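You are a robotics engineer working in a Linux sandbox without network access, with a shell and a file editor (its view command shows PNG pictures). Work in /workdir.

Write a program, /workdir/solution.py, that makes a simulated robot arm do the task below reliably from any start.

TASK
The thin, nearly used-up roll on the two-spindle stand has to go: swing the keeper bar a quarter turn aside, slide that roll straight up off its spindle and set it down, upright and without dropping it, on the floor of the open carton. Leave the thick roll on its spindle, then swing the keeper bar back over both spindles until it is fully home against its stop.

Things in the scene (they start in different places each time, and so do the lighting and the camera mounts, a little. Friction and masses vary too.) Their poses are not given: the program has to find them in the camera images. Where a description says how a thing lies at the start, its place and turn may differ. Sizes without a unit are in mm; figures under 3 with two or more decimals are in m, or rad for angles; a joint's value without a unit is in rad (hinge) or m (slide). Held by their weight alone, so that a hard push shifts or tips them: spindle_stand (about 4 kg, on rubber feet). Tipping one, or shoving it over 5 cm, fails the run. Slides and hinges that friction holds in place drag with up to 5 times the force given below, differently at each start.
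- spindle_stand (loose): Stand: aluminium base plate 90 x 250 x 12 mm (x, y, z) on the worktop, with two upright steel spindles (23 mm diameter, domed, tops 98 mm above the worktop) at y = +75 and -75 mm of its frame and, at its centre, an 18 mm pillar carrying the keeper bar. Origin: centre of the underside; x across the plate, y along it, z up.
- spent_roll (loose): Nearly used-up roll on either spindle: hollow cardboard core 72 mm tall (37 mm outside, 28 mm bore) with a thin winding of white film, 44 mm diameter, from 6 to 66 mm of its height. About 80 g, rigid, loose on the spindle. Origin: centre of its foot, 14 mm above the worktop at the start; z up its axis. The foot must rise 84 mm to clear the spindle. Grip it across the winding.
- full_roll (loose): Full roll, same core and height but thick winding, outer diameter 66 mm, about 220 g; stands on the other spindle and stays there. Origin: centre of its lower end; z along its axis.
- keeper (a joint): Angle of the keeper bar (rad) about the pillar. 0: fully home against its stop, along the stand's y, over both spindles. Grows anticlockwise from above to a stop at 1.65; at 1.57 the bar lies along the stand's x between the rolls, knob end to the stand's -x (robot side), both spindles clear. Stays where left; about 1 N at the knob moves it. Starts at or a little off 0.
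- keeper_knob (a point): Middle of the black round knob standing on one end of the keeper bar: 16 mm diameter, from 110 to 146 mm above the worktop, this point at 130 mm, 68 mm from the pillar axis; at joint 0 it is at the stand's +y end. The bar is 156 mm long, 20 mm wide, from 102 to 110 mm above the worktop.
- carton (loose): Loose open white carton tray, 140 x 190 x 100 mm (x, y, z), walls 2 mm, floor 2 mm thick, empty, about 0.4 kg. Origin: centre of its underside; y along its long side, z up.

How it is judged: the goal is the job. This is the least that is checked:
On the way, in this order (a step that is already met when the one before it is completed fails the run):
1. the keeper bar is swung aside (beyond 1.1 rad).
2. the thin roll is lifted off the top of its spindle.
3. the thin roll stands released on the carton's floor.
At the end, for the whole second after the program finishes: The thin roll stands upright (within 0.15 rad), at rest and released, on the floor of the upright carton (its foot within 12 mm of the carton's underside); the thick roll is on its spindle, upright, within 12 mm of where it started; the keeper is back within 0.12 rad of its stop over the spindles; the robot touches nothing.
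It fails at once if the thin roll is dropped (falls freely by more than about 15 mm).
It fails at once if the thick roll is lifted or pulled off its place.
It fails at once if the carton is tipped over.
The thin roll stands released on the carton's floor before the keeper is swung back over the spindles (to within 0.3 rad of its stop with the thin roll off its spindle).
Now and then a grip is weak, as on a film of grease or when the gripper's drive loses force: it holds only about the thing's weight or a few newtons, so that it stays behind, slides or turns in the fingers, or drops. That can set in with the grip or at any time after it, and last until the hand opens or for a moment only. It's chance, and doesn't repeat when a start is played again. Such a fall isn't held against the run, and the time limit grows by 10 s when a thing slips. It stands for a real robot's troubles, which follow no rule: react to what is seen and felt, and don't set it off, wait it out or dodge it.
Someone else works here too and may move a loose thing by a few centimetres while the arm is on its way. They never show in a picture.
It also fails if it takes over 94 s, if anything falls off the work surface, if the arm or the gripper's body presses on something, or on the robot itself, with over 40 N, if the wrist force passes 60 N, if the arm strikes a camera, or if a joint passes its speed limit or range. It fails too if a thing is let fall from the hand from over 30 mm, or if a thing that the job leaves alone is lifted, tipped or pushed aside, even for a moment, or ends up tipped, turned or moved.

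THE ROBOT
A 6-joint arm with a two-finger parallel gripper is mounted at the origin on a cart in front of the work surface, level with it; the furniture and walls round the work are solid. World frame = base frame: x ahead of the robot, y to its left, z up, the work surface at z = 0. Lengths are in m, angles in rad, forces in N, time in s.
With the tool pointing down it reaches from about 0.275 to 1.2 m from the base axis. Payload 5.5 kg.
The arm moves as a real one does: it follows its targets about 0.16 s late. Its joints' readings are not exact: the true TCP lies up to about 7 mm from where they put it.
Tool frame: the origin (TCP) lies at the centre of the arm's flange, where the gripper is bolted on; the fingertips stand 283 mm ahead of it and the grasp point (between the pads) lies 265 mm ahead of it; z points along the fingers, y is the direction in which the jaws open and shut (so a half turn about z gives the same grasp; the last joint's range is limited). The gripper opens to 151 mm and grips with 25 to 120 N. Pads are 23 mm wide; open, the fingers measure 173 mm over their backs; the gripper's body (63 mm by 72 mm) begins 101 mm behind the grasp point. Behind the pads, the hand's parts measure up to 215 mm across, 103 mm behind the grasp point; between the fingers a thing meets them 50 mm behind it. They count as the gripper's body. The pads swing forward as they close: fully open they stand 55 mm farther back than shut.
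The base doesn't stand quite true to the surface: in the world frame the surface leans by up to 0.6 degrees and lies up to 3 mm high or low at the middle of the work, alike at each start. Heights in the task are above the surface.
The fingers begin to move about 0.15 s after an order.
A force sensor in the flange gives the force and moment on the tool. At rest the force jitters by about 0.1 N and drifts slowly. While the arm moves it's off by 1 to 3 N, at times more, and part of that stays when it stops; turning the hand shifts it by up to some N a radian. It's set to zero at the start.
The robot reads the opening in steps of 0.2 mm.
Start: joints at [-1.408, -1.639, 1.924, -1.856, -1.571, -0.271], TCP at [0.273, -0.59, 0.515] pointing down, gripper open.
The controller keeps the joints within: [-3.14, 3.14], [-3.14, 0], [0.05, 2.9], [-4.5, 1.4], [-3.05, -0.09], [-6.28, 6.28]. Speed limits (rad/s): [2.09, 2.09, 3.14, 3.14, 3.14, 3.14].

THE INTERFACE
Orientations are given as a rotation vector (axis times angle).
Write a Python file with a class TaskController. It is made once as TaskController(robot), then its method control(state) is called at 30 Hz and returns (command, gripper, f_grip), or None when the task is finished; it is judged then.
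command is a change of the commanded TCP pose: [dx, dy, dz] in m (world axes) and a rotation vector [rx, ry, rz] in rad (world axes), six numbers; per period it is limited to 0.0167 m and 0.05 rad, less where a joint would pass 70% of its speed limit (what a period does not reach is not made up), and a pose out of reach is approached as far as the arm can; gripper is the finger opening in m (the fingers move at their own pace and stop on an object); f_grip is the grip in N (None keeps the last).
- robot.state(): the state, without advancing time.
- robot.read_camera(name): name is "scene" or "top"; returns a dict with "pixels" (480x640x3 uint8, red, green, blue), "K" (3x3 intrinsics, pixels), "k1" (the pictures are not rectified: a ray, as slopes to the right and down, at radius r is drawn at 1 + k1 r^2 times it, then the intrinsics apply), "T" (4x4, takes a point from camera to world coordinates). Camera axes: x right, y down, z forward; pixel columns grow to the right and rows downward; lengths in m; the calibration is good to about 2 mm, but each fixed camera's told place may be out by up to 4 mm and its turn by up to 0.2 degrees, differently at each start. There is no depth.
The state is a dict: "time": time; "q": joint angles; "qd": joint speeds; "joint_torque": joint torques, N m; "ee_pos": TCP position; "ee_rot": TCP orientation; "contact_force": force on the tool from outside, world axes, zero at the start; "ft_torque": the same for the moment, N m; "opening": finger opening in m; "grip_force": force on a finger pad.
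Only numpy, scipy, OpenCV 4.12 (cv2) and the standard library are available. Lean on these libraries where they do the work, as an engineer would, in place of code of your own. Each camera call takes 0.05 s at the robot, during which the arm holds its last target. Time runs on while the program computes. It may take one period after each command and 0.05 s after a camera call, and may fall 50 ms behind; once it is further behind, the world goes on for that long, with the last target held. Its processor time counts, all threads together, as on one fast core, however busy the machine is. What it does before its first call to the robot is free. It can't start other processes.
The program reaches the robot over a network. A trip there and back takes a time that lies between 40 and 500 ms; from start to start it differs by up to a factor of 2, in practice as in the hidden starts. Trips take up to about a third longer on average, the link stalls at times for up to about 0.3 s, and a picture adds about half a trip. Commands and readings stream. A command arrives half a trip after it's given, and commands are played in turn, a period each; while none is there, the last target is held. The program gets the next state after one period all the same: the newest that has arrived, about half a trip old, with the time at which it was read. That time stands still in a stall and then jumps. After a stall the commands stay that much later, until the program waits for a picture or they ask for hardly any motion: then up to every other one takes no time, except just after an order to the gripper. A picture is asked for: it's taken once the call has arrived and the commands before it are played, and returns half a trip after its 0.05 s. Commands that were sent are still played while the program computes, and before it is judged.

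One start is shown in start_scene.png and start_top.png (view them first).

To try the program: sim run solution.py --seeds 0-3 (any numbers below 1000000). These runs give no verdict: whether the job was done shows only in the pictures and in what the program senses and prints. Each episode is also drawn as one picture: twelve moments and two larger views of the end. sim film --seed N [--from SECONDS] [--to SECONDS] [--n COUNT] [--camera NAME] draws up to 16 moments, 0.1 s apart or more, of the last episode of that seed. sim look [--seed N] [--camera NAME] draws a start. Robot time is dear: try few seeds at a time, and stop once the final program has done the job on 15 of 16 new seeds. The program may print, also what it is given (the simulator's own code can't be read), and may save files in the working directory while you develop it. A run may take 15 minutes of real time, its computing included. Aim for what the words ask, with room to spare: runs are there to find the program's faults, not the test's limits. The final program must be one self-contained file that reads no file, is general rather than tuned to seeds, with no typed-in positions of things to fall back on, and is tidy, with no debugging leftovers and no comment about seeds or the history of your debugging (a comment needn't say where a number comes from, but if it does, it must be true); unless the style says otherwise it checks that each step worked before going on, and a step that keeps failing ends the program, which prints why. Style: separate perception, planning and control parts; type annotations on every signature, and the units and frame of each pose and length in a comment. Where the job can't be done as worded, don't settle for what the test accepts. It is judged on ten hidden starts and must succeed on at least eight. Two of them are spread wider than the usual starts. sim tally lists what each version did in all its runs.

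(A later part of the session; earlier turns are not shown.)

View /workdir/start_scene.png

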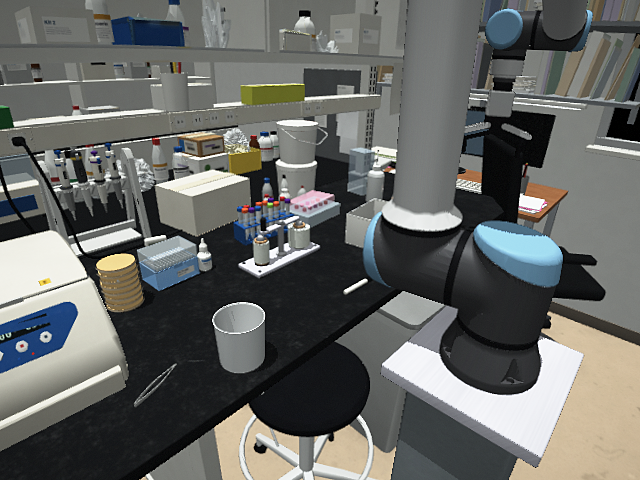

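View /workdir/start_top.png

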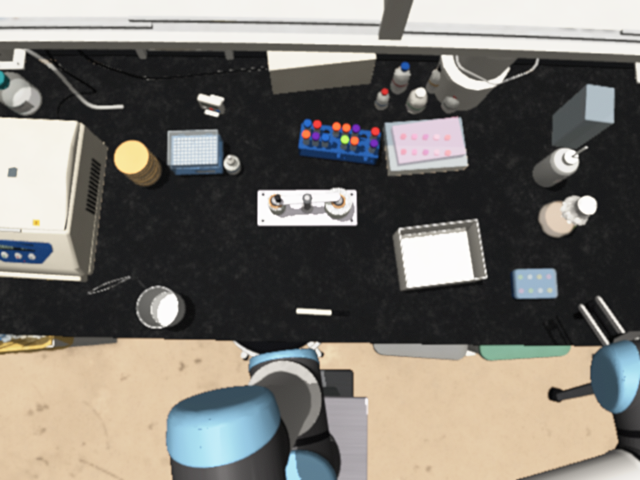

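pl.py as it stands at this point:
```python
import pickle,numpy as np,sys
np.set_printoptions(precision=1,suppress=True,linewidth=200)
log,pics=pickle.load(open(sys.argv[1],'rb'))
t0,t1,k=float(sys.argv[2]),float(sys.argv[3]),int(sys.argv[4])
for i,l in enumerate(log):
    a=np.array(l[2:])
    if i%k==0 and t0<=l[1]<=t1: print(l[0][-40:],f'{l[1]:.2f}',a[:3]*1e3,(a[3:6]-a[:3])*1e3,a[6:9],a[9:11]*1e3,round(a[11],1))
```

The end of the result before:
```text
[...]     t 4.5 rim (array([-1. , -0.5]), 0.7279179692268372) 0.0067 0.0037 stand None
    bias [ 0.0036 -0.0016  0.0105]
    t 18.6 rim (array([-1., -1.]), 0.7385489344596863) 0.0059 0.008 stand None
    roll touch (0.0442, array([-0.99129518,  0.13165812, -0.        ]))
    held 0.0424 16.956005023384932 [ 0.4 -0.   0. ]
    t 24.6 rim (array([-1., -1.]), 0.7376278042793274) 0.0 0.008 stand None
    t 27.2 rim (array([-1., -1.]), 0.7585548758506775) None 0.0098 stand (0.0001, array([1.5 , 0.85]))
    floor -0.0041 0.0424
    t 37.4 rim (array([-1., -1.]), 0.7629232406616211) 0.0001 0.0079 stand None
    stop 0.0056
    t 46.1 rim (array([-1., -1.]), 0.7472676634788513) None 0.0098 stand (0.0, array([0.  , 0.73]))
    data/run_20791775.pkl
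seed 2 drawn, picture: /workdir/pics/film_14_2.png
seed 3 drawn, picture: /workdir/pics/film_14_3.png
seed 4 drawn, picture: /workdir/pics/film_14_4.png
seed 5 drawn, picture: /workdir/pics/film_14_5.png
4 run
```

View /workdir/pics/film_14_3.png

```bash
cd /workdir; cat > pk.py <<'E'
import pickle,numpy as np,sys,itertools
for f in sys.argv[1:]:
    log,pics=pickle.load(open(f,'rb'));print(f)
    for k,g in itertools.groupby(log,lambda l:l[0]):
        a=np.array([l[1:] for l in g]); s=np.hypot(a[:,7],a[:,8]).max(); u=np.abs(a[:,9]).max()
        if s>8 or u>8: print(f'  {k} {a[0,0]:.1f}-{a[-1,0]:.1f} side {s:.1f} up {u:.1f} pad {a[:,12].max():.1f}')
E
python3 pk.py data/run_*; python3 pl.py data/run_20785848.pkl 30 33 1; python3 pl.py data/run_20791775.pkl 21 35 4
```

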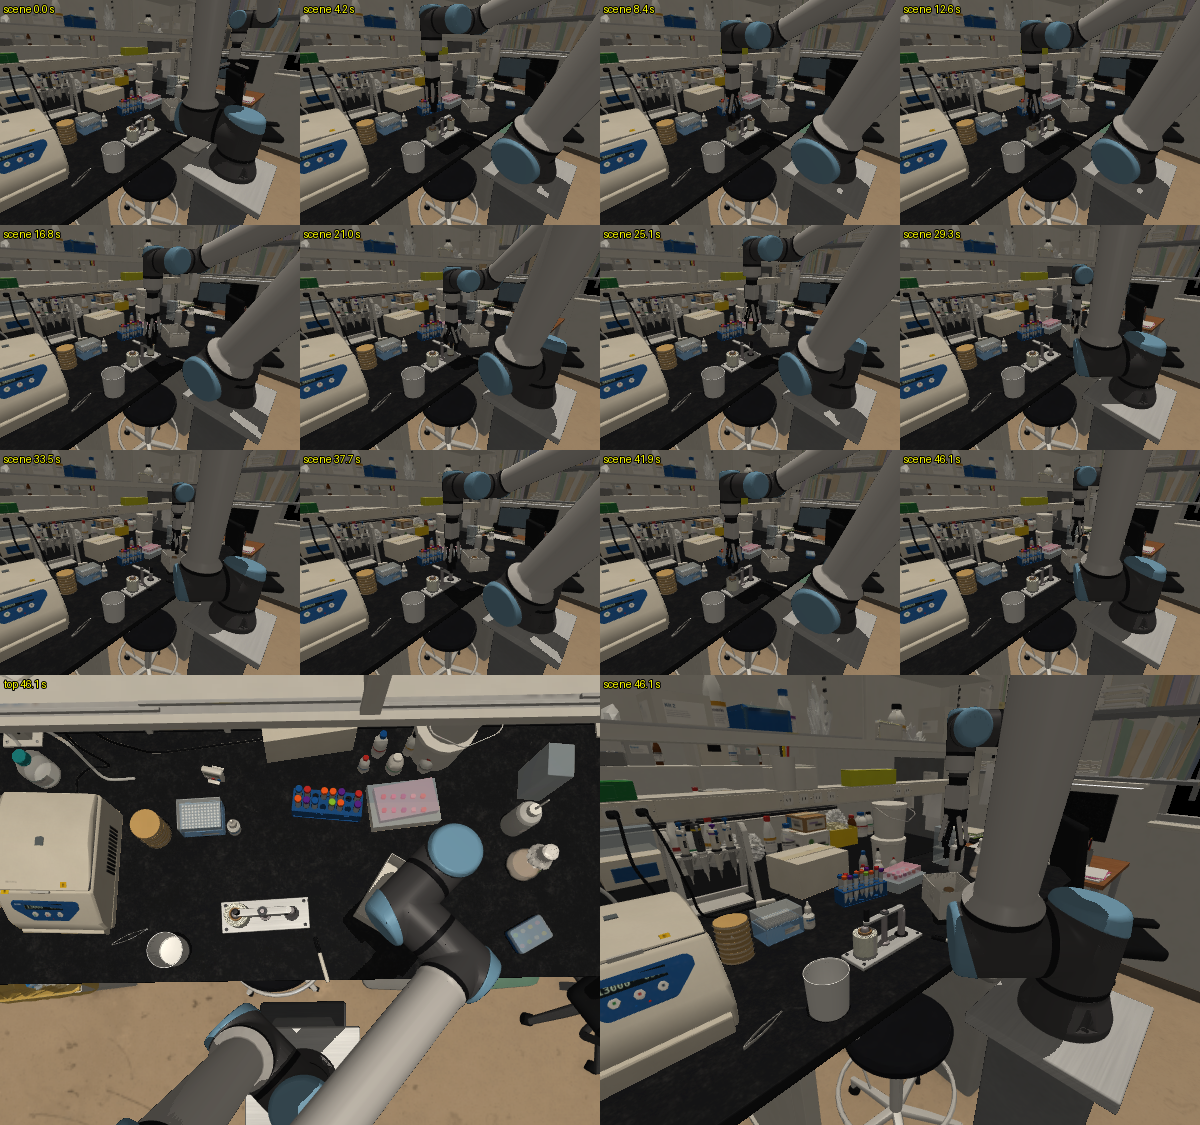

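```text
data/run_20785848.pkl
  open_keeper/feel 5.3-6.3 side 2.5 up 9.2 pad 4.3
  open_keeper/move 6.3-6.5 side 3.7 up 21.6 pad 10.5
  move_roll/wait 23.1-23.6 side 4.6 up 11.4 pad 39.3
  move_roll/move 23.7-25.2 side 3.4 up 9.3 pad 40.8
  move_roll/feel 29.3-32.1 side 6.8 up 16.1 pad 42.2
  move_roll/wait 32.1-32.4 side 31.2 up 58.4 pad 46.1
  move_roll/set_opening/until 32.4-32.7 side 6.1 up 9.6 pad 41.6
  close_keeper/feel 40.0-41.5 side 8.9 up 4.3 pad 4.0
  close_keeper/set_opening/until 41.6-41.9 side 14.2 up 9.4 pad 6.6
data/run_20788071.pkl
  open_keeper/feel 5.0-6.0 side 2.5 up 8.3 pad 4.0
  open_keeper/move 6.0-6.2 side 4.0 up 17.1 pad 8.7
  open_keeper/move 9.2-10.9 side 10.7 up 3.5 pad 4.9
  move_roll/wait 21.8-22.4 side 4.2 up 9.9 pad 39.5
  move_roll/wait 31.0-31.2 side 16.7 up 35.7 pad 43.8
  close_keeper/feel 38.4-39.8 side 9.1 up 4.9 pad 3.8
  close_keeper/set_opening/until 39.8-40.1 side 12.5 up 7.5 pad 5.6
data/run_20788947.pkl
  open_keeper/feel 5.4-6.4 side 3.0 up 8.5 pad 4.4
  open_keeper/move 6.5-6.6 side 3.1 up 18.8 pad 9.4
  open_keeper/move 10.0-11.8 side 12.1 up 4.4 pad 5.6
  move_roll/wait 22.5-23.0 side 3.9 up 14.8 pad 39.4
  move_roll/move 23.1-24.6 side 3.1 up 8.6 pad 40.8
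  move_roll/feel 28.9-31.8 side 6.8 up 16.7 pad 42.3
  move_roll/wait 31.8-32.1 side 22.2 up 43.1 pad 44.8
  move_roll/set_opening/until 32.1-32.4 side 4.7 up 8.3 pad 41.5
  close_keeper/feel 40.3-41.7 side 8.7 up 4.3 pad 3.5
  close_keeper/set_opening/until 41.8-42.0 side 12.9 up 8.2 pad 5.7
data/run_20791775.pkl
  open_keeper/move 6.5-6.6 side 2.2 up 15.8 pad 7.7
  open_keeper/move 10.0-11.7 side 12.4 up 4.8 pad 5.8
  move_roll/wait 22.2-22.8 side 3.9 up 8.1 pad 40.0
  close_keeper/feel 41.7-43.0 side 8.4 up 4.6 pad 4.1
  close_keeper/set_opening/until 43.0-43.3 side 12.1 up 7.0 pad 5.9
move_roll/feel 30.00 [ 504.5 -260.9   76.1] [-0.1  0.1  3.6] [0.  0.  0.6] [20.  42.2] 40.8
move_roll/feel 30.03 [ 504.5 -260.9   75.6] [-0.1  0.   3.6] [0.  0.  1.2] [20.  42.2] 40.8
move_roll/feel 30.07 [ 504.5 -260.9   75.2] [-0.   0.1  3.6] [ 0.  -0.   0.9] [20.  42.2] 40.8
move_roll/feel 30.10 [ 504.5 -260.9   74.7] [-0.   0.1  3.6] [ 0.  -0.   0.5] [20.  42.2] 40.8
move_roll/feel 30.13 [ 504.5 -260.9   74.2] [-0.   0.   3.6] [ 0.  -0.   0.3] [20.  42.2] 40.8
move_roll/feel 30.17 [ 504.5 -260.9   73.8] [-0.1  0.1  3.6] [ 0.  -0.   0.8] [20.  42.2] 40.8
move_roll/feel 30.20 [ 504.5 -260.9   73.3] [-0.   0.   3.6] [ 0.  -0.   0.2] [20.  42.2] 40.8
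move_roll/feel 30.23 [ 504.5 -260.9   72.8] [-0.1  0.1  3.6] [0.  0.  0.5] [20.  42.2] 40.8
move_roll/feel 30.27 [ 504.5 -260.9   72.4] [-0.   0.   3.6] [ 0. -0.  0.] [20.  42.2] 40.8
move_roll/feel 30.30 [ 504.5 -260.9   71.9] [-0.1  0.   3.6] [ 0. -0.  0.] [20.  42.2] 40.8
move_roll/feel 30.33 [ 504.5 -260.9   71.4] [-0.   0.   3.6] [ 0.  -0.  -0.4] [20.  42.2] 40.8
move_roll/feel 30.37 [ 504.5 -260.9   71. ] [-0.1  0.1  3.6] [ 0.  -0.  -0.1] [20.  42.2] 40.8
move_roll/feel 30.40 [ 504.5 -260.9   70.5] [-0.   0.1  3.6] [-0.  -0.   0.7] [20.  42.2] 40.8
move_roll/feel 30.43 [ 504.5 -260.9   70. ] [-0.   0.   3.6] [ 0.  -0.  -0.2] [20.  42.2] 40.8
move_roll/feel 30.47 [ 504.5 -260.9   69.6] [-0.1  0.   3.6] [-0. -0. -0.] [20.  42.2] 40.8
move_roll/feel 30.50 [ 504.5 -260.9   69.1] [-0.   0.1  3.6] [-0.  -0.  -0.6] [20.  42.2] 40.8
move_roll/feel 30.53 [ 504.5 -260.9   68.6] [-0.1  0.   3.6] [ 0.  -0.  -0.2] [20.  42.2] 40.8
move_roll/feel 30.57 [ 504.5 -260.9   68.2] [-0.1  0.1  3.6] [ 0. -0.  0.] [20.  42.2] 40.8
move_roll/feel 30.60 [ 504.5 -260.9   67.7] [-0.1  0.   3.6] [-0.   0.   0.4] [20.  42.2] 40.8
move_roll/feel 30.63 [ 504.5 -260.9   67.2] [-0.1  0.1  3.6] [ 0.  -0.   0.3] [20.  42.2] 40.8
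move_roll/feel 30.67 [ 504.5 -260.9   66.8] [-0.   0.   3.6] [-0.  -0.   0.5] [20.  42.2] 40.8
move_roll/feel 30.70 [ 504.5 -260.9   66.3] [-0.   0.1  3.6] [0.1 0.  0.7] [20.  42.2] 40.8
move_roll/feel 30.73 [ 504.5 -260.9   65.8] [-0.   0.   3.6] [0.  0.  0.8] [20.  42.2] 40.8
move_roll/feel 30.77 [ 504.5 -260.9   65.4] [-0.1  0.   3.6] [0.  0.  0.7] [20.  42.2] 40.8
move_roll/feel 30.80 [ 504.5 -260.9   64.9] [-0.1  0.1  3.6] [0.  0.  0.5] [20.  42.2] 40.8
move_roll/feel 30.83 [ 504.5 -260.9   64.4] [-0.   0.   3.6] [ 0. -0.  1.] [20.  42.2] 40.8
move_roll/feel 30.87 [ 504.5 -260.9   64. ] [-0.1  0.   3.6] [ 0.  -0.   0.3] [20.  42.2] 40.8
move_roll/feel 30.90 [ 504.5 -260.9   63.5] [-0.1  0.1  3.6] [-0.  -0.   0.7] [20.  42.2] 40.8
move_roll/feel 30.93 [ 504.5 -260.9   63. ] [-0.1  0.1  3.6] [0.  0.  0.8] [20.  42.2] 40.8
move_roll/feel 30.97 [ 504.5 -260.9   62.6] [-0.1  0.1  3.6] [0.  0.  0.8] [20.  42.2] 40.8
move_roll/feel 31.00 [ 504.5 -260.9   62.1] [-0.1  0.1  3.6] [-0.   0.   0.3] [20.  42.2] 40.8
move_roll/feel 31.03 [ 504.5 -260.9   61.6] [-0.1  0.1  3.6] [ 0.  -0.   0.8] [20.  42.2] 40.8
move_roll/feel 31.07 [ 504.5 -260.9   61.2] [-0.   0.1  3.6] [0.  0.  0.1] [20.  42.2] 40.8
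move_roll/feel 31.10 [ 504.5 -260.9   60.7] [-0.   0.   3.6] [ 0. -0. -0.] [20.  42.2] 40.8
move_roll/feel 31.13 [ 504.5 -260.9   60.2] [-0.   0.1  3.6] [0.  0.  0.8] [20.  42.2] 40.8
move_roll/feel 31.17 [ 504.5 -260.9   59.8] [-0.1  0.1  3.6] [ 0.  -0.1  0.4] [20.  42.2] 40.8
move_roll/feel 31.20 [ 504.5 -260.9   59.3] [-0.1  0.1  3.6] [0.  0.  0.8] [20.  42.2] 40.8
move_roll/feel 31.23 [ 504.5 -260.9   58.8] [-0.   0.1  3.6] [ 0.  -0.   0.4] [20.  42.2] 40.8
move_roll/feel 31.27 [ 504.5 -260.9   58.4] [-0.1  0.1  3.6] [-0. -0. -0.] [20.  42.2] 40.8
move_roll/feel 31.30 [ 504.5 -260.9   57.9] [-0.   0.1  3.6] [-0.  -0.   0.3] [20.  42.2] 40.8
move_roll/feel 31.33 [ 504.5 -260.9   57.4] [-0.1  0.1  3.6] [-0. -0.  0.] [20.  42.2] 40.8
move_roll/feel 31.37 [ 504.5 -260.9   57. ] [-0.1  0.   3.6] [-0.  -0.  -0.4] [20.  42.2] 40.8
move_roll/feel 31.40 [ 504.5 -260.9   56.5] [-0.   0.   3.6] [0.  0.  0.4] [20.  42.2] 40.8
move_roll/feel 31.43 [ 504.5 -260.9   56. ] [-0.   0.1  3.6] [0.  0.  0.2] [20.  42.2] 40.8
move_roll/feel 31.47 [ 504.5 -260.9   55.6] [-0.   0.   3.6] [-0.   0.  -0.2] [20.  42.2] 40.8
move_roll/feel 31.50 [ 504.5 -260.9   55.1] [-0.   0.   3.6] [ 0.  -0.   0.5] [20.  42.2] 40.8
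move_roll/feel 31.53 [ 504.5 -260.9   54.6] [-0.1  0.   3.6] [0.  0.  0.3] [20.  42.2] 40.8
move_roll/feel 31.57 [ 504.5 -260.9   54.2] [-0.   0.   3.6] [ 0.  -0.   0.5] [20.  42.2] 40.8
move_roll/feel 31.60 [ 504.5 -260.9   53.7] [-0.   0.   3.6] [ 0.  -0.   0.7] [20.  42.2] 40.8
move_roll/feel 31.63 [ 504.5 -260.9   53.2] [-0.1  0.1  3.6] [ 0.  -0.   0.1] [20.  42.2] 40.8
move_roll/feel 31.67 [ 504.5 -260.9   52.8] [-0.1  0.1  3.6] [-0.  -0.   0.2] [20.  42.2] 40.8
move_roll/feel 31.70 [ 504.5 -260.9   52.3] [-0.   0.   3.6] [ 0.  -0.   0.2] [20.  42.2] 40.8
move_roll/feel 31.73 [ 504.5 -260.9   51.8] [-0.1  0.1  3.6] [0.  0.  0.4] [20.  42.2] 40.8
move_roll/feel 31.77 [ 504.5 -260.9   51.4] [-0.   0.1  3.6] [ 0.  -0.   0.5] [20.  42.2] 40.8
move_roll/feel 31.80 [ 504.5 -260.9   50.9] [-0.1  0.1  3.6] [-0.  -0.   0.2] [20.  42.2] 40.8
move_roll/feel 31.83 [ 504.5 -260.9   50.4] [-0.   0.   3.6] [ 0.  -0.  -0.2] [20.  42.2] 40.8
move_roll/feel 31.87 [ 504.5 -260.9   50. ] [-0.1  0.1  3.6] [ 0.  -0.   0.2] [20.  42.2] 40.8
move_roll/feel 31.90 [ 504.5 -260.9   49.5] [-0.1  0.   3.6] [ 0.   0.  -0.1] [20.  42.2] 40.8
move_roll/feel 31.93 [ 504.5 -260.9   49. ] [-0.1  0.1  3.6] [ 0.  -0.  -0.6] [20.  42.2] 40.8
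move_roll/feel 31.97 [ 504.5 -260.9   48.6] [-0.   0.1  3.6] [ 0.  -0.  -0.3] [20.  42.2] 40.8
move_roll/feel 32.00 [ 504.5 -260.9   48.1] [-0.1  0.   3.6] [0.  0.  0.1] [20.  42.2] 40.8
move_roll/feel 32.03 [ 504.5 -260.9   47.6] [-0.1  0.1  3.6] [0.  0.  0.7] [20.  42.2] 40.8
move_roll/feel 32.07 [ 504.5 -260.9   47.2] [-0.1  0.1  3.6] [ 0.  -0.  -0.1] [20.  42.2] 40.8
move_roll/feel 32.10 [ 504.5 -260.9   50.4] [-0. -0.  0.] [-5.6  3.8 16.1] [20.  42.4] 42.2
move_roll/wait 32.13 [ 504.5 -260.9   50.4] [ 0.1 -0.2 -0.2] [-11.4   8.6  29.5] [20.  42.4] 43.3
move_roll/wait 32.17 [ 504.5 -260.9   50.4] [ 0.2 -0.3 -0.3] [-16.6  12.7  40.9] [20.  42.4] 44.4
move_roll/wait 32.20 [ 504.5 -260.9   50.4] [ 0.2 -0.4 -0.5] [-21.5  16.4  51.6] [20.  42.4] 45.4
move_roll/wait 32.23 [ 504.5 -260.9   50.4] [ 0.3 -0.5 -0.5] [-24.8  19.   58.4] [20.  42.4] 46.1
move_roll/wait 32.27 [ 504.5 -260.9   50.4] [ 0.3 -0.5 -0.4] [-20.3  15.6  45. ] [20.  42.4] 44.7
move_roll/wait 32.30 [ 504.5 -260.9   50.4] [ 0.2 -0.4 -0.2] [-15.1  11.6  31.7] [20.  42.4] 43.4
move_roll/wait 32.33 [ 504.5 -260.9   50.4] [ 0.1 -0.2 -0.1] [-11.    8.3  21.8] [20.  42.4] 42.6
move_roll/wait 32.37 [ 504.5 -260.9   50.4] [ 0.1 -0.2 -0. ] [-8.1  6.  15.8] [20.  42.4] 42.1
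move_roll/wait 32.40 [ 504.5 -260.9   50.4] [ 0.1 -0.1  0.1] [-6.2  4.6 12.3] [20.  42.4] 41.8
move_roll/set_opening/until 32.43 [ 504.5 -260.9   50.4] [ 0.  -0.1  0.1] [-4.9  3.5  9.6] [60.  42.4] 41.6
move_roll/set_opening/until 32.47 [ 504.5 -260.9   50.4] [ 0.  -0.1  0.1] [-3.9  2.8  8.5] [60.  42.4] 41.4
move_roll/set_opening/until 32.50 [ 504.5 -260.9   50.4] [ 0.  -0.1  0.1] [-3.4  2.4  7.1] [60.  42.4] 41.4
move_roll/set_opening/until 32.53 [ 504.5 -260.9   50.4] [ 0.  -0.1  0.1] [-3.1  2.2  7.1] [60.  42.4] 41.3
move_roll/set_opening/until 32.57 [ 504.5 -260.9   50.4] [ 0.  -0.   0.1] [-2.9  2.   6.7] [60.  42.2] 41.3
move_roll/set_opening/until 32.60 [ 504.5 -260.9   50.4] [ 0.  -0.   0.1] [-2.8  1.9  6.4] [60.  42.2] 41.3
move_roll/set_opening/until 32.63 [ 504.5 -260.9   50.4] [ 0.  -0.   0.1] [-2.7  1.9  6.3] [60.  42.2] 41.3
move_roll/set_opening/until 32.67 [ 504.5 -260.9   50.4] [ 0.  -0.   0.1] [ 0.6 -0.4  0.8] [60. 43.] 21.3
move_roll/set_opening/until 32.70 [ 504.5 -260.9   50.4] [ 0.  -0.   0.1] [-0.   0.   1.1] [60.  47.4] 0.0
move_roll/set_opening/until 32.73 [ 504.5 -260.9   50.4] [ 0. -0.  0.] [-0.  -0.   1.1] [60.  52.6] 0.0
move_roll/move 32.77 [ 504.5 -260.9   50.8] [ 0.  -0.  -0.4] [-0.  -0.   1.2] [60. 58.] 0.0
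move_roll/move 32.80 [ 504.5 -260.9   51.9] [ 0.  -0.  -1.5] [-0.  -0.   1.1] [60.  59.8] 0.0
move_roll/move 32.83 [ 504.5 -260.9   53.7] [ 0.  -0.  -3.3] [ 0.  -0.   0.8] [60. 60.] 0.0
move_roll/move 32.87 [ 504.5 -260.9   56.2] [ 0.  -0.  -5.8] [ 0.  -0.   0.7] [60. 60.] 0.0
move_roll/move 32.90 [ 504.5 -260.9   59.5] [-0.   0.  -9.1] [ 0.  -0.   1.1] [60. 60.] 0.0
move_roll/move 32.93 [ 504.5 -260.9   63.3] [ -0.    0.  -12.9] [ 0.  -0.   0.7] [60. 60.] 0.0
move_roll/move 32.97 [ 504.5 -260.9   67.8] [ -0.1   0.1 -17.2] [-0.   0.   0.3] [60. 60.] 0.0
move_roll/move 33.00 [ 504.5 -260.9   72.9] [ -0.1   0.1 -21.7] [ 0.  -0.   0.2] [60. 60.] 0.0
move_roll/close_to_touch 21.07 [558.3 314.   66.4] [-0. -0. -0.] [-0.  -0.   0.3] [58.  61.8] 0.0
move_roll/close_to_touch 21.20 [558.3 314.   66.4] [-0. -0. -0.] [-0.  -0.1  0. ] [55.9 59.6] 0.0
move_roll/close_to_touch 21.33 [558.3 314.   66.4] [-0. -0. -0.] [-0.  -0.1  0.3] [53.7 57.6] 0.0
move_roll/close_to_touch 21.47 [558.3 314.   66.4] [-0. -0. -0.] [ 0.  -0.1 -0.1] [51.6 55.4] 0.0
move_roll/close_to_touch 21.60 [558.3 314.   66.4] [ 0. -0. -0.] [-0.  -0.1  0.6] [49.5 53.2] 0.0
move_roll/close_to_touch 21.73 [558.3 314.   66.4] [ 0. -0.  0.] [ 0.  -0.   0.2] [47.3 51.2] 0.0
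move_roll/close_to_touch 21.87 [558.3 314.   66.4] [ 0. -0. -0.] [-0.  -0.  -0.3] [45.2 49. ] 0.0
move_roll/close_to_touch 22.00 [558.3 314.   66.4] [-0.  0. -0.] [-0.5  0.   0.6] [43.1 46.8] 0.2
move_roll/close_to_touch 22.13 [558.3 314.   66.4] [-0.  0. -0.] [-0.6  0.   0.5] [40.9 44.8] 0.4
move_roll/wait 22.27 [558.3 314.   66.4] [0.1 0.1 0.2] [-2.9 -0.5  5.8] [20.  43.2] 23.8
move_roll/wait 22.40 [558.3 314.   66.4] [0.1 0.  0.2] [-0.1 -0.  -0.9] [20. 44.] 6.5
move_roll/wait 22.53 [558.3 314.   66.4] [0.2 0.1 0.3] [-2.8 -0.5  6.7] [20.  42.6] 39.7
move_roll/wait 22.67 [558.3 314.   66.4] [0.2 0.  0.2] [ 0.4 -0.1  1. ] [20.  41.8] 34.1
move_roll/wait 22.80 [558.3 314.   66.4] [0.1 0.  0.1] [ 0.5 -0.   0.7] [20.  42.4] 17.3
move_roll/move 22.93 [558.3 314.   69.2] [ 0.1  0.  -2.7] [ 0.4 -0.   0.9] [20.  42.4] 16.8
move_roll/move 23.07 [558.3 314.   77.4] [ -0.1  -0.  -10.3] [-0.   0.  -2.3] [20.  42.4] 16.7
move_roll/move 23.20 [558.3 314.   90.4] [ -0.2  -0.1 -19. ] [ 0.   0.1 -2. ] [20.  42.4] 16.7
move_roll/move 23.33 [558.3 314.  107.2] [ -0.2  -0.1 -26.6] [ 0.  -0.  -1.7] [20.  42.4] 16.7
move_roll/move 23.47 [558.3 314.  126.5] [ -0.1  -0.  -32.3] [-0.   0.1 -1.8] [20.  42.4] 16.7
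move_roll/move 23.60 [558.3 314.  147. ] [ -0.   -0.  -35.6] [-0.   0.  -2.3] [20.  42.4] 16.7
move_roll/move 23.73 [558.3 314.  167.2] [  0.   -0.  -36.3] [-0.   0.  -2.7] [20.  42.4] 16.7
move_roll/move 23.87 [558.3 314.  185.4] [  0.1   0.  -34.2] [-0.   0.1 -1.6] [20.  42.4] 16.7
move_roll/move 24.00 [558.3 314.  200.5] [  0.1   0.  -29.7] [-0.   0.  -0.9] [20.  42.4] 16.7
move_roll/move 24.13 [558.3 314.  211.1] [  0.1   0.  -22.9] [-0.1  0.1 -1.9] [20.  42.4] 16.7
move_roll/move 24.27 [558.3 314.  216.7] [  0.1   0.  -14.5] [ 0.1 -0.1 -1.2] [20.  42.4] 16.7
move_roll/settle/until 24.40 [558.3 314.  217.4] [ 0.1  0.  -5.7] [-0.   0.1 -1.4] [20.  42.4] 16.7
move_roll/settle/until 24.53 [558.3 314.  217.4] [ 0.1  0.  -1.3] [ 0.   0.1 -1.8] [20.  42.4] 16.7
move_roll/move 24.98 [557.4 308.1 217.4] [ 0.8  5.9 -0.1] [ 0.1  0.1 -1.9] [20.  42.4] 16.7
move_roll/move 25.12 [554.9 290.6 217.4] [ 3.1 21.7 -0.1] [ 0.1  0.5 -0.3] [20.  42.4] 16.7
move_roll/move 25.25 [550.9 262.4 217.4] [ 5.8 40.6 -0.1] [ 0.1  0.6 -1.5] [20.  42.4] 16.7
move_roll/move 25.38 [545.4 224.5 217.4] [ 8.4 58.6 -0.1] [ 0.1  0.6 -0.7] [20.  42.4] 16.7
move_roll/move 25.52 [538.9 178.6 217.4] [10.9 74.2 -0. ] [-0.   0.6 -1.4] [20.  42.4] 16.7
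move_roll/move 25.65 [531.4 126.6 217.4] [13.  86.6  0.1] [ 0.2  0.5 -1.9] [20.  42.4] 16.7
move_roll/move 25.78 [523.4  70.7 217.4] [14.5 95.4  0.1] [ 0.2  0.3 -0.8] [20.  42.4] 16.7
move_roll/move 25.92 [515.1  13.3 217.4] [ 15.5 100.2   0.2] [ 0.3  0.2 -1.6] [20.  42.4] 16.7
move_roll/move 26.05 [507.  -43.2 217.4] [ 15.8 100.8   0.1] [0.3 0.1 0.3] [20.  42.4] 16.7
move_roll/move 26.18 [499.4 -96.4 217.4] [15.4 97.2  0.1] [ 0.3  0.1 -0.4] [20.  42.4] 16.7
move_roll/move 26.32 [ 492.6 -144.   217.4] [14.2 89.6  0. ] [ 0.5 -0.1 -1.3] [20.  42.4] 16.7
move_roll/move 26.45 [ 486.8 -184.1  217.4] [12.4 78.1 -0. ] [ 0.5 -0.1 -4.2] [20.  42.4] 16.7
move_roll/move 26.58 [ 482.4 -214.9  217.4] [10.  63.3 -0.1] [ 0.4 -0.1 -2.5] [20.  42.4] 16.7
move_roll/move 26.72 [ 479.5 -235.1  217.4] [ 7.2 45.7 -0.1] [ 0.5 -0.2 -1.6] [20.  42.4] 16.7
move_roll/move 26.85 [ 478.2 -244.   217.4] [ 4.1 26.2 -0.1] [ 0.5 -0.2 -1.7] [20.  42.4] 16.7
move_roll/settle/until 26.98 [ 478.2 -244.3  217.4] [ 1.4  8.9 -0. ] [ 0.5 -0.3 -1.7] [20.  42.4] 16.7
move_roll/settle/until 27.12 [ 478.2 -244.3  217.4] [ 0.2  1.9 -0.1] [ 0.7  0.1 -1.2] [20.  42.4] 16.7
move_roll/move 27.57 [ 478.2 -244.3  217.4] [-0.   0.1 -0.1] [ 0.5  0.3 -1.1] [20.  42.4] 16.7
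move_roll/move 27.70 [ 478.2 -244.3  212.8] [-0.   0.1  4.5] [ 0.5  0.3 -1.5] [20.  42.4] 16.7
move_roll/move 27.83 [ 478.2 -244.3  199.6] [ 0.  -0.  16.6] [ 0.5  0.3 -0.7] [20.  42.4] 16.7
move_roll/move 27.97 [ 478.2 -244.3  179.7] [ 0.1 -0.1 29.3] [0.6 0.2 0.7] [20.  42.4] 16.7
move_roll/move 28.10 [ 478.2 -244.3  156. ] [ 0.2 -0.2 38.4] [ 0.6  0.2 -0. ] [20.  42.4] 16.7
move_roll/move 28.23 [ 478.2 -244.3  131.8] [ 0.2 -0.2 42.2] [ 0.6  0.3 -1. ] [20.  42.4] 16.7
move_roll/move 28.37 [ 478.2 -244.3  110.7] [ 0.2 -0.2 39.8] [ 0.5  0.3 -0.8] [20.  42.4] 16.7
move_roll/move 28.50 [ 478.2 -244.3   95.6] [ 0.1 -0.1 31.8] [ 0.6  0.2 -1.1] [20.  42.4] 16.7
move_roll/move 28.63 [ 478.2 -244.3   88.7] [-0.   0.  19.2] [ 0.5  0.2 -1.8] [20.  42.4] 16.7
move_roll/tare/settle/until 28.77 [ 478.2 -244.3   88.4] [-0.2  0.1  6.5] [ 0.5  0.3 -2.4] [20.  42.4] 16.7
move_roll/tare/settle/until 28.90 [ 478.2 -244.3   88.4] [-0.2  0.2  1.2] [ 0.5  0.3 -1.7] [20.  42.4] 16.7
move_roll/tare 29.03 [ 478.2 -244.3   88.4] [-0.1  0.1  0.1] [ 0.6  0.3 -1. ] [20.  42.4] 16.7
move_roll/feel 29.17 [ 478.2 -244.3   87. ] [-0.1  0.1  1.3] [ 0.  -0.   0.3] [20.  42.4] 16.7
move_roll/feel 29.30 [ 478.2 -244.3   85.1] [-0.   0.   2.8] [0.1 0.  0.6] [20.  42.4] 16.7
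move_roll/feel 29.43 [ 478.2 -244.3   83.3] [-0.   0.1  3.2] [-0.  -0.   0.2] [20.  42.4] 16.7
move_roll/feel 29.57 [ 478.2 -244.3   81.4] [-0.1  0.1  3.2] [-0.  -0.   0.7] [20.  42.4] 16.7
move_roll/feel 29.70 [ 478.2 -244.3   79.5] [-0.   0.1  3.3] [-0.  -0.1  0.7] [20.  42.4] 16.7
move_roll/feel 29.83 [ 478.2 -244.3   77.7] [-0.1  0.1  3.2] [-0.  -0.2  0.8] [20.  42.4] 16.7
move_roll/feel 29.97 [ 478.2 -244.3   75.8] [-0.1  0.1  3.3] [ 0.1 -0.1  0.2] [20.  42.4] 16.7
move_roll/feel 30.10 [ 478.2 -244.3   73.9] [-0.   0.1  3.3] [ 0.  -0.   0.8] [20.  42.4] 16.8
move_roll/feel 30.23 [ 478.2 -244.3   72.1] [-0.1  0.   3.3] [ 0.  -0.   0.7] [20.  42.4] 16.8
move_roll/feel 30.37 [ 478.2 -244.3   70.2] [-0.   0.   3.3] [0.1 0.  0.3] [20.  42.4] 16.8
move_roll/feel 30.50 [ 478.2 -244.3   68.3] [-0.1  0.1  3.3] [ 0.1 -0.   0.6] [20.  42.4] 16.8
move_roll/feel 30.63 [ 478.2 -244.3   66.5] [-0.1  0.1  3.3] [ 0.  -0.   0.7] [20.  42.4] 16.8
move_roll/feel 30.77 [ 478.2 -244.3   64.6] [-0.1  0.1  3.3] [0.  0.1 0.4] [20.  42.4] 16.8
move_roll/feel 30.90 [ 478.2 -244.3   62.7] [-0.1  0.1  3.3] [ 0.1 -0.   0.1] [20.  42.4] 16.8
move_roll/feel 31.03 [ 478.2 -244.3   60.9] [-0.1  0.1  3.3] [0.1 0.  1. ] [20.  42.4] 16.8
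move_roll/feel 31.17 [ 478.2 -244.3   59. ] [-0.1  0.1  3.2] [ 0.  -0.1  0.8] [20.  42.4] 16.8
move_roll/feel 31.30 [ 478.2 -244.3   57.1] [-0.1  0.1  3.3] [-0.  -0.1  0.9] [20.  42.4] 16.8
move_roll/feel 31.43 [ 478.2 -244.3   55.3] [-0.1  0.1  3.2] [0. 0. 0.] [20.  42.4] 16.8
move_roll/feel 31.57 [ 478.2 -244.3   53.4] [-0.1  0.1  3.3] [-0.  -0.1  0.6] [20.  42.4] 16.8
move_roll/feel 31.70 [ 478.2 -244.3   51.5] [-0.1  0.1  3.3] [0. 0. 0.] [20.  42.4] 16.8
move_roll/feel 31.83 [ 478.2 -244.3   49.7] [-0.1  0.   3.3] [ 0.  -0.1  0.7] [20.  42.4] 16.8
move_roll/feel 31.97 [ 478.2 -244.3   47.8] [-0.1  0.1  3.3] [ 0.1 -0.1  0.7] [20.  42.4] 16.8
move_roll/feel 32.10 [ 478.2 -244.3   45.9] [-0.   0.1  3.3] [ 0.1 -0.1  0.3] [20.  42.4] 16.8
move_roll/wait 32.23 [ 478.2 -244.3   48.3] [ 0.  -0.  -0.9] [-0.   0.7  3. ] [20.  42.4] 17.1
move_roll/wait 32.37 [ 478.2 -244.3   48.3] [-0.1  0.1 -1.1] [ 0.  -0.  -0.2] [20.  42.4] 16.8
move_roll/set_opening/until 32.50 [ 478.2 -244.3   48.3] [-0.   0.  -0.3] [-0.  -0.1  0.3] [60.  42.4] 16.8
move_roll/set_opening/until 32.63 [ 478.2 -244.3   48.3] [-0.1  0.1 -0.1] [ 0.  -0.1  0.7] [60. 42.] 27.2
move_roll/set_opening/until 32.77 [ 478.2 -244.3   48.3] [-0.   0.  -0.1] [-0.  -0.1  1.3] [60. 51.] 0.0
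move_roll/move 32.90 [ 478.2 -244.3   51.5] [ 0.  -0.  -3.2] [-0.  -0.   1.1] [60. 60.] 0.0
move_roll/move 33.03 [ 478.2 -244.3   65.2] [ -0.1   0.1 -16.3] [ 0.  -0.1  0.6] [60. 60.] 0.0
move_roll/move 33.17 [ 478.2 -244.3   87.9] [ -0.2   0.2 -32.5] [ 0.1 -0.1 -0. ] [60. 60.] 0.0
move_roll/move 33.30 [ 478.2 -244.3  116.5] [ -0.1   0.1 -45.5] [ 0.1  0.1 -0.4] [60. 60.] 0.0
move_roll/move 33.43 [ 478.2 -244.3  147.3] [  0.1  -0.1 -52.6] [0.1 0.  1.4] [60. 60.] 0.0
move_roll/move 33.57 [ 478.2 -244.3  175.9] [  0.2  -0.3 -52.6] [-0.   0.   0.9] [60. 60.] 0.0
move_roll/move 33.70 [ 478.2 -244.3  198.6] [  0.3  -0.4 -45.4] [ 0.1 -0.   1.2] [60. 60.] 0.0
move_roll/move 33.83 [ 478.2 -244.3  212.3] [  0.4  -0.4 -32.2] [0.  0.1 1.3] [60. 60.] 0.0
close_keeper/move 33.97 [ 478.2 -244.2  215.5] [  0.3  -0.5 -14.9] [0.  0.1 2.2] [48. 60.] 0.0
close_keeper/move 34.10 [ 478.2 -241.2  215.5] [ 0.3 -3.3 -3.7] [0.1 0.1 1.4] [48. 60.] 0.0
close_keeper/move 34.23 [ 478.2 -234.3  215.5] [ 0.1 -9.1 -0.6] [ 0.  -0.1  1.2] [48. 51.] 0.0
close_keeper/move 34.37 [ 478.3 -223.7  215.5] [ -0.  -15.7  -0.1] [-0.  -0.2  0.4] [48. 48.] 0.0
close_keeper/move 34.50 [ 478.4 -209.3  215.5] [ -0.1 -22.3  -0. ] [-0.  -0.3  1.5] [48. 48.] 0.0
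close_keeper/move 34.63 [ 478.5 -191.6  215.5] [ -0.1 -28.5  -0. ] [-0.  -0.3  0.8] [48. 48.] 0.0
close_keeper/move 34.77 [ 478.6 -170.7  215.5] [ -0.1 -34.3   0. ] [-0.1 -0.5  1.5] [48. 48.] 0.0
close_keeper/move 34.90 [ 478.7 -147.1  215.5] [ -0.1 -39.6   0. ] [-0.1 -0.4  1.3] [48. 48.] 0.0
```

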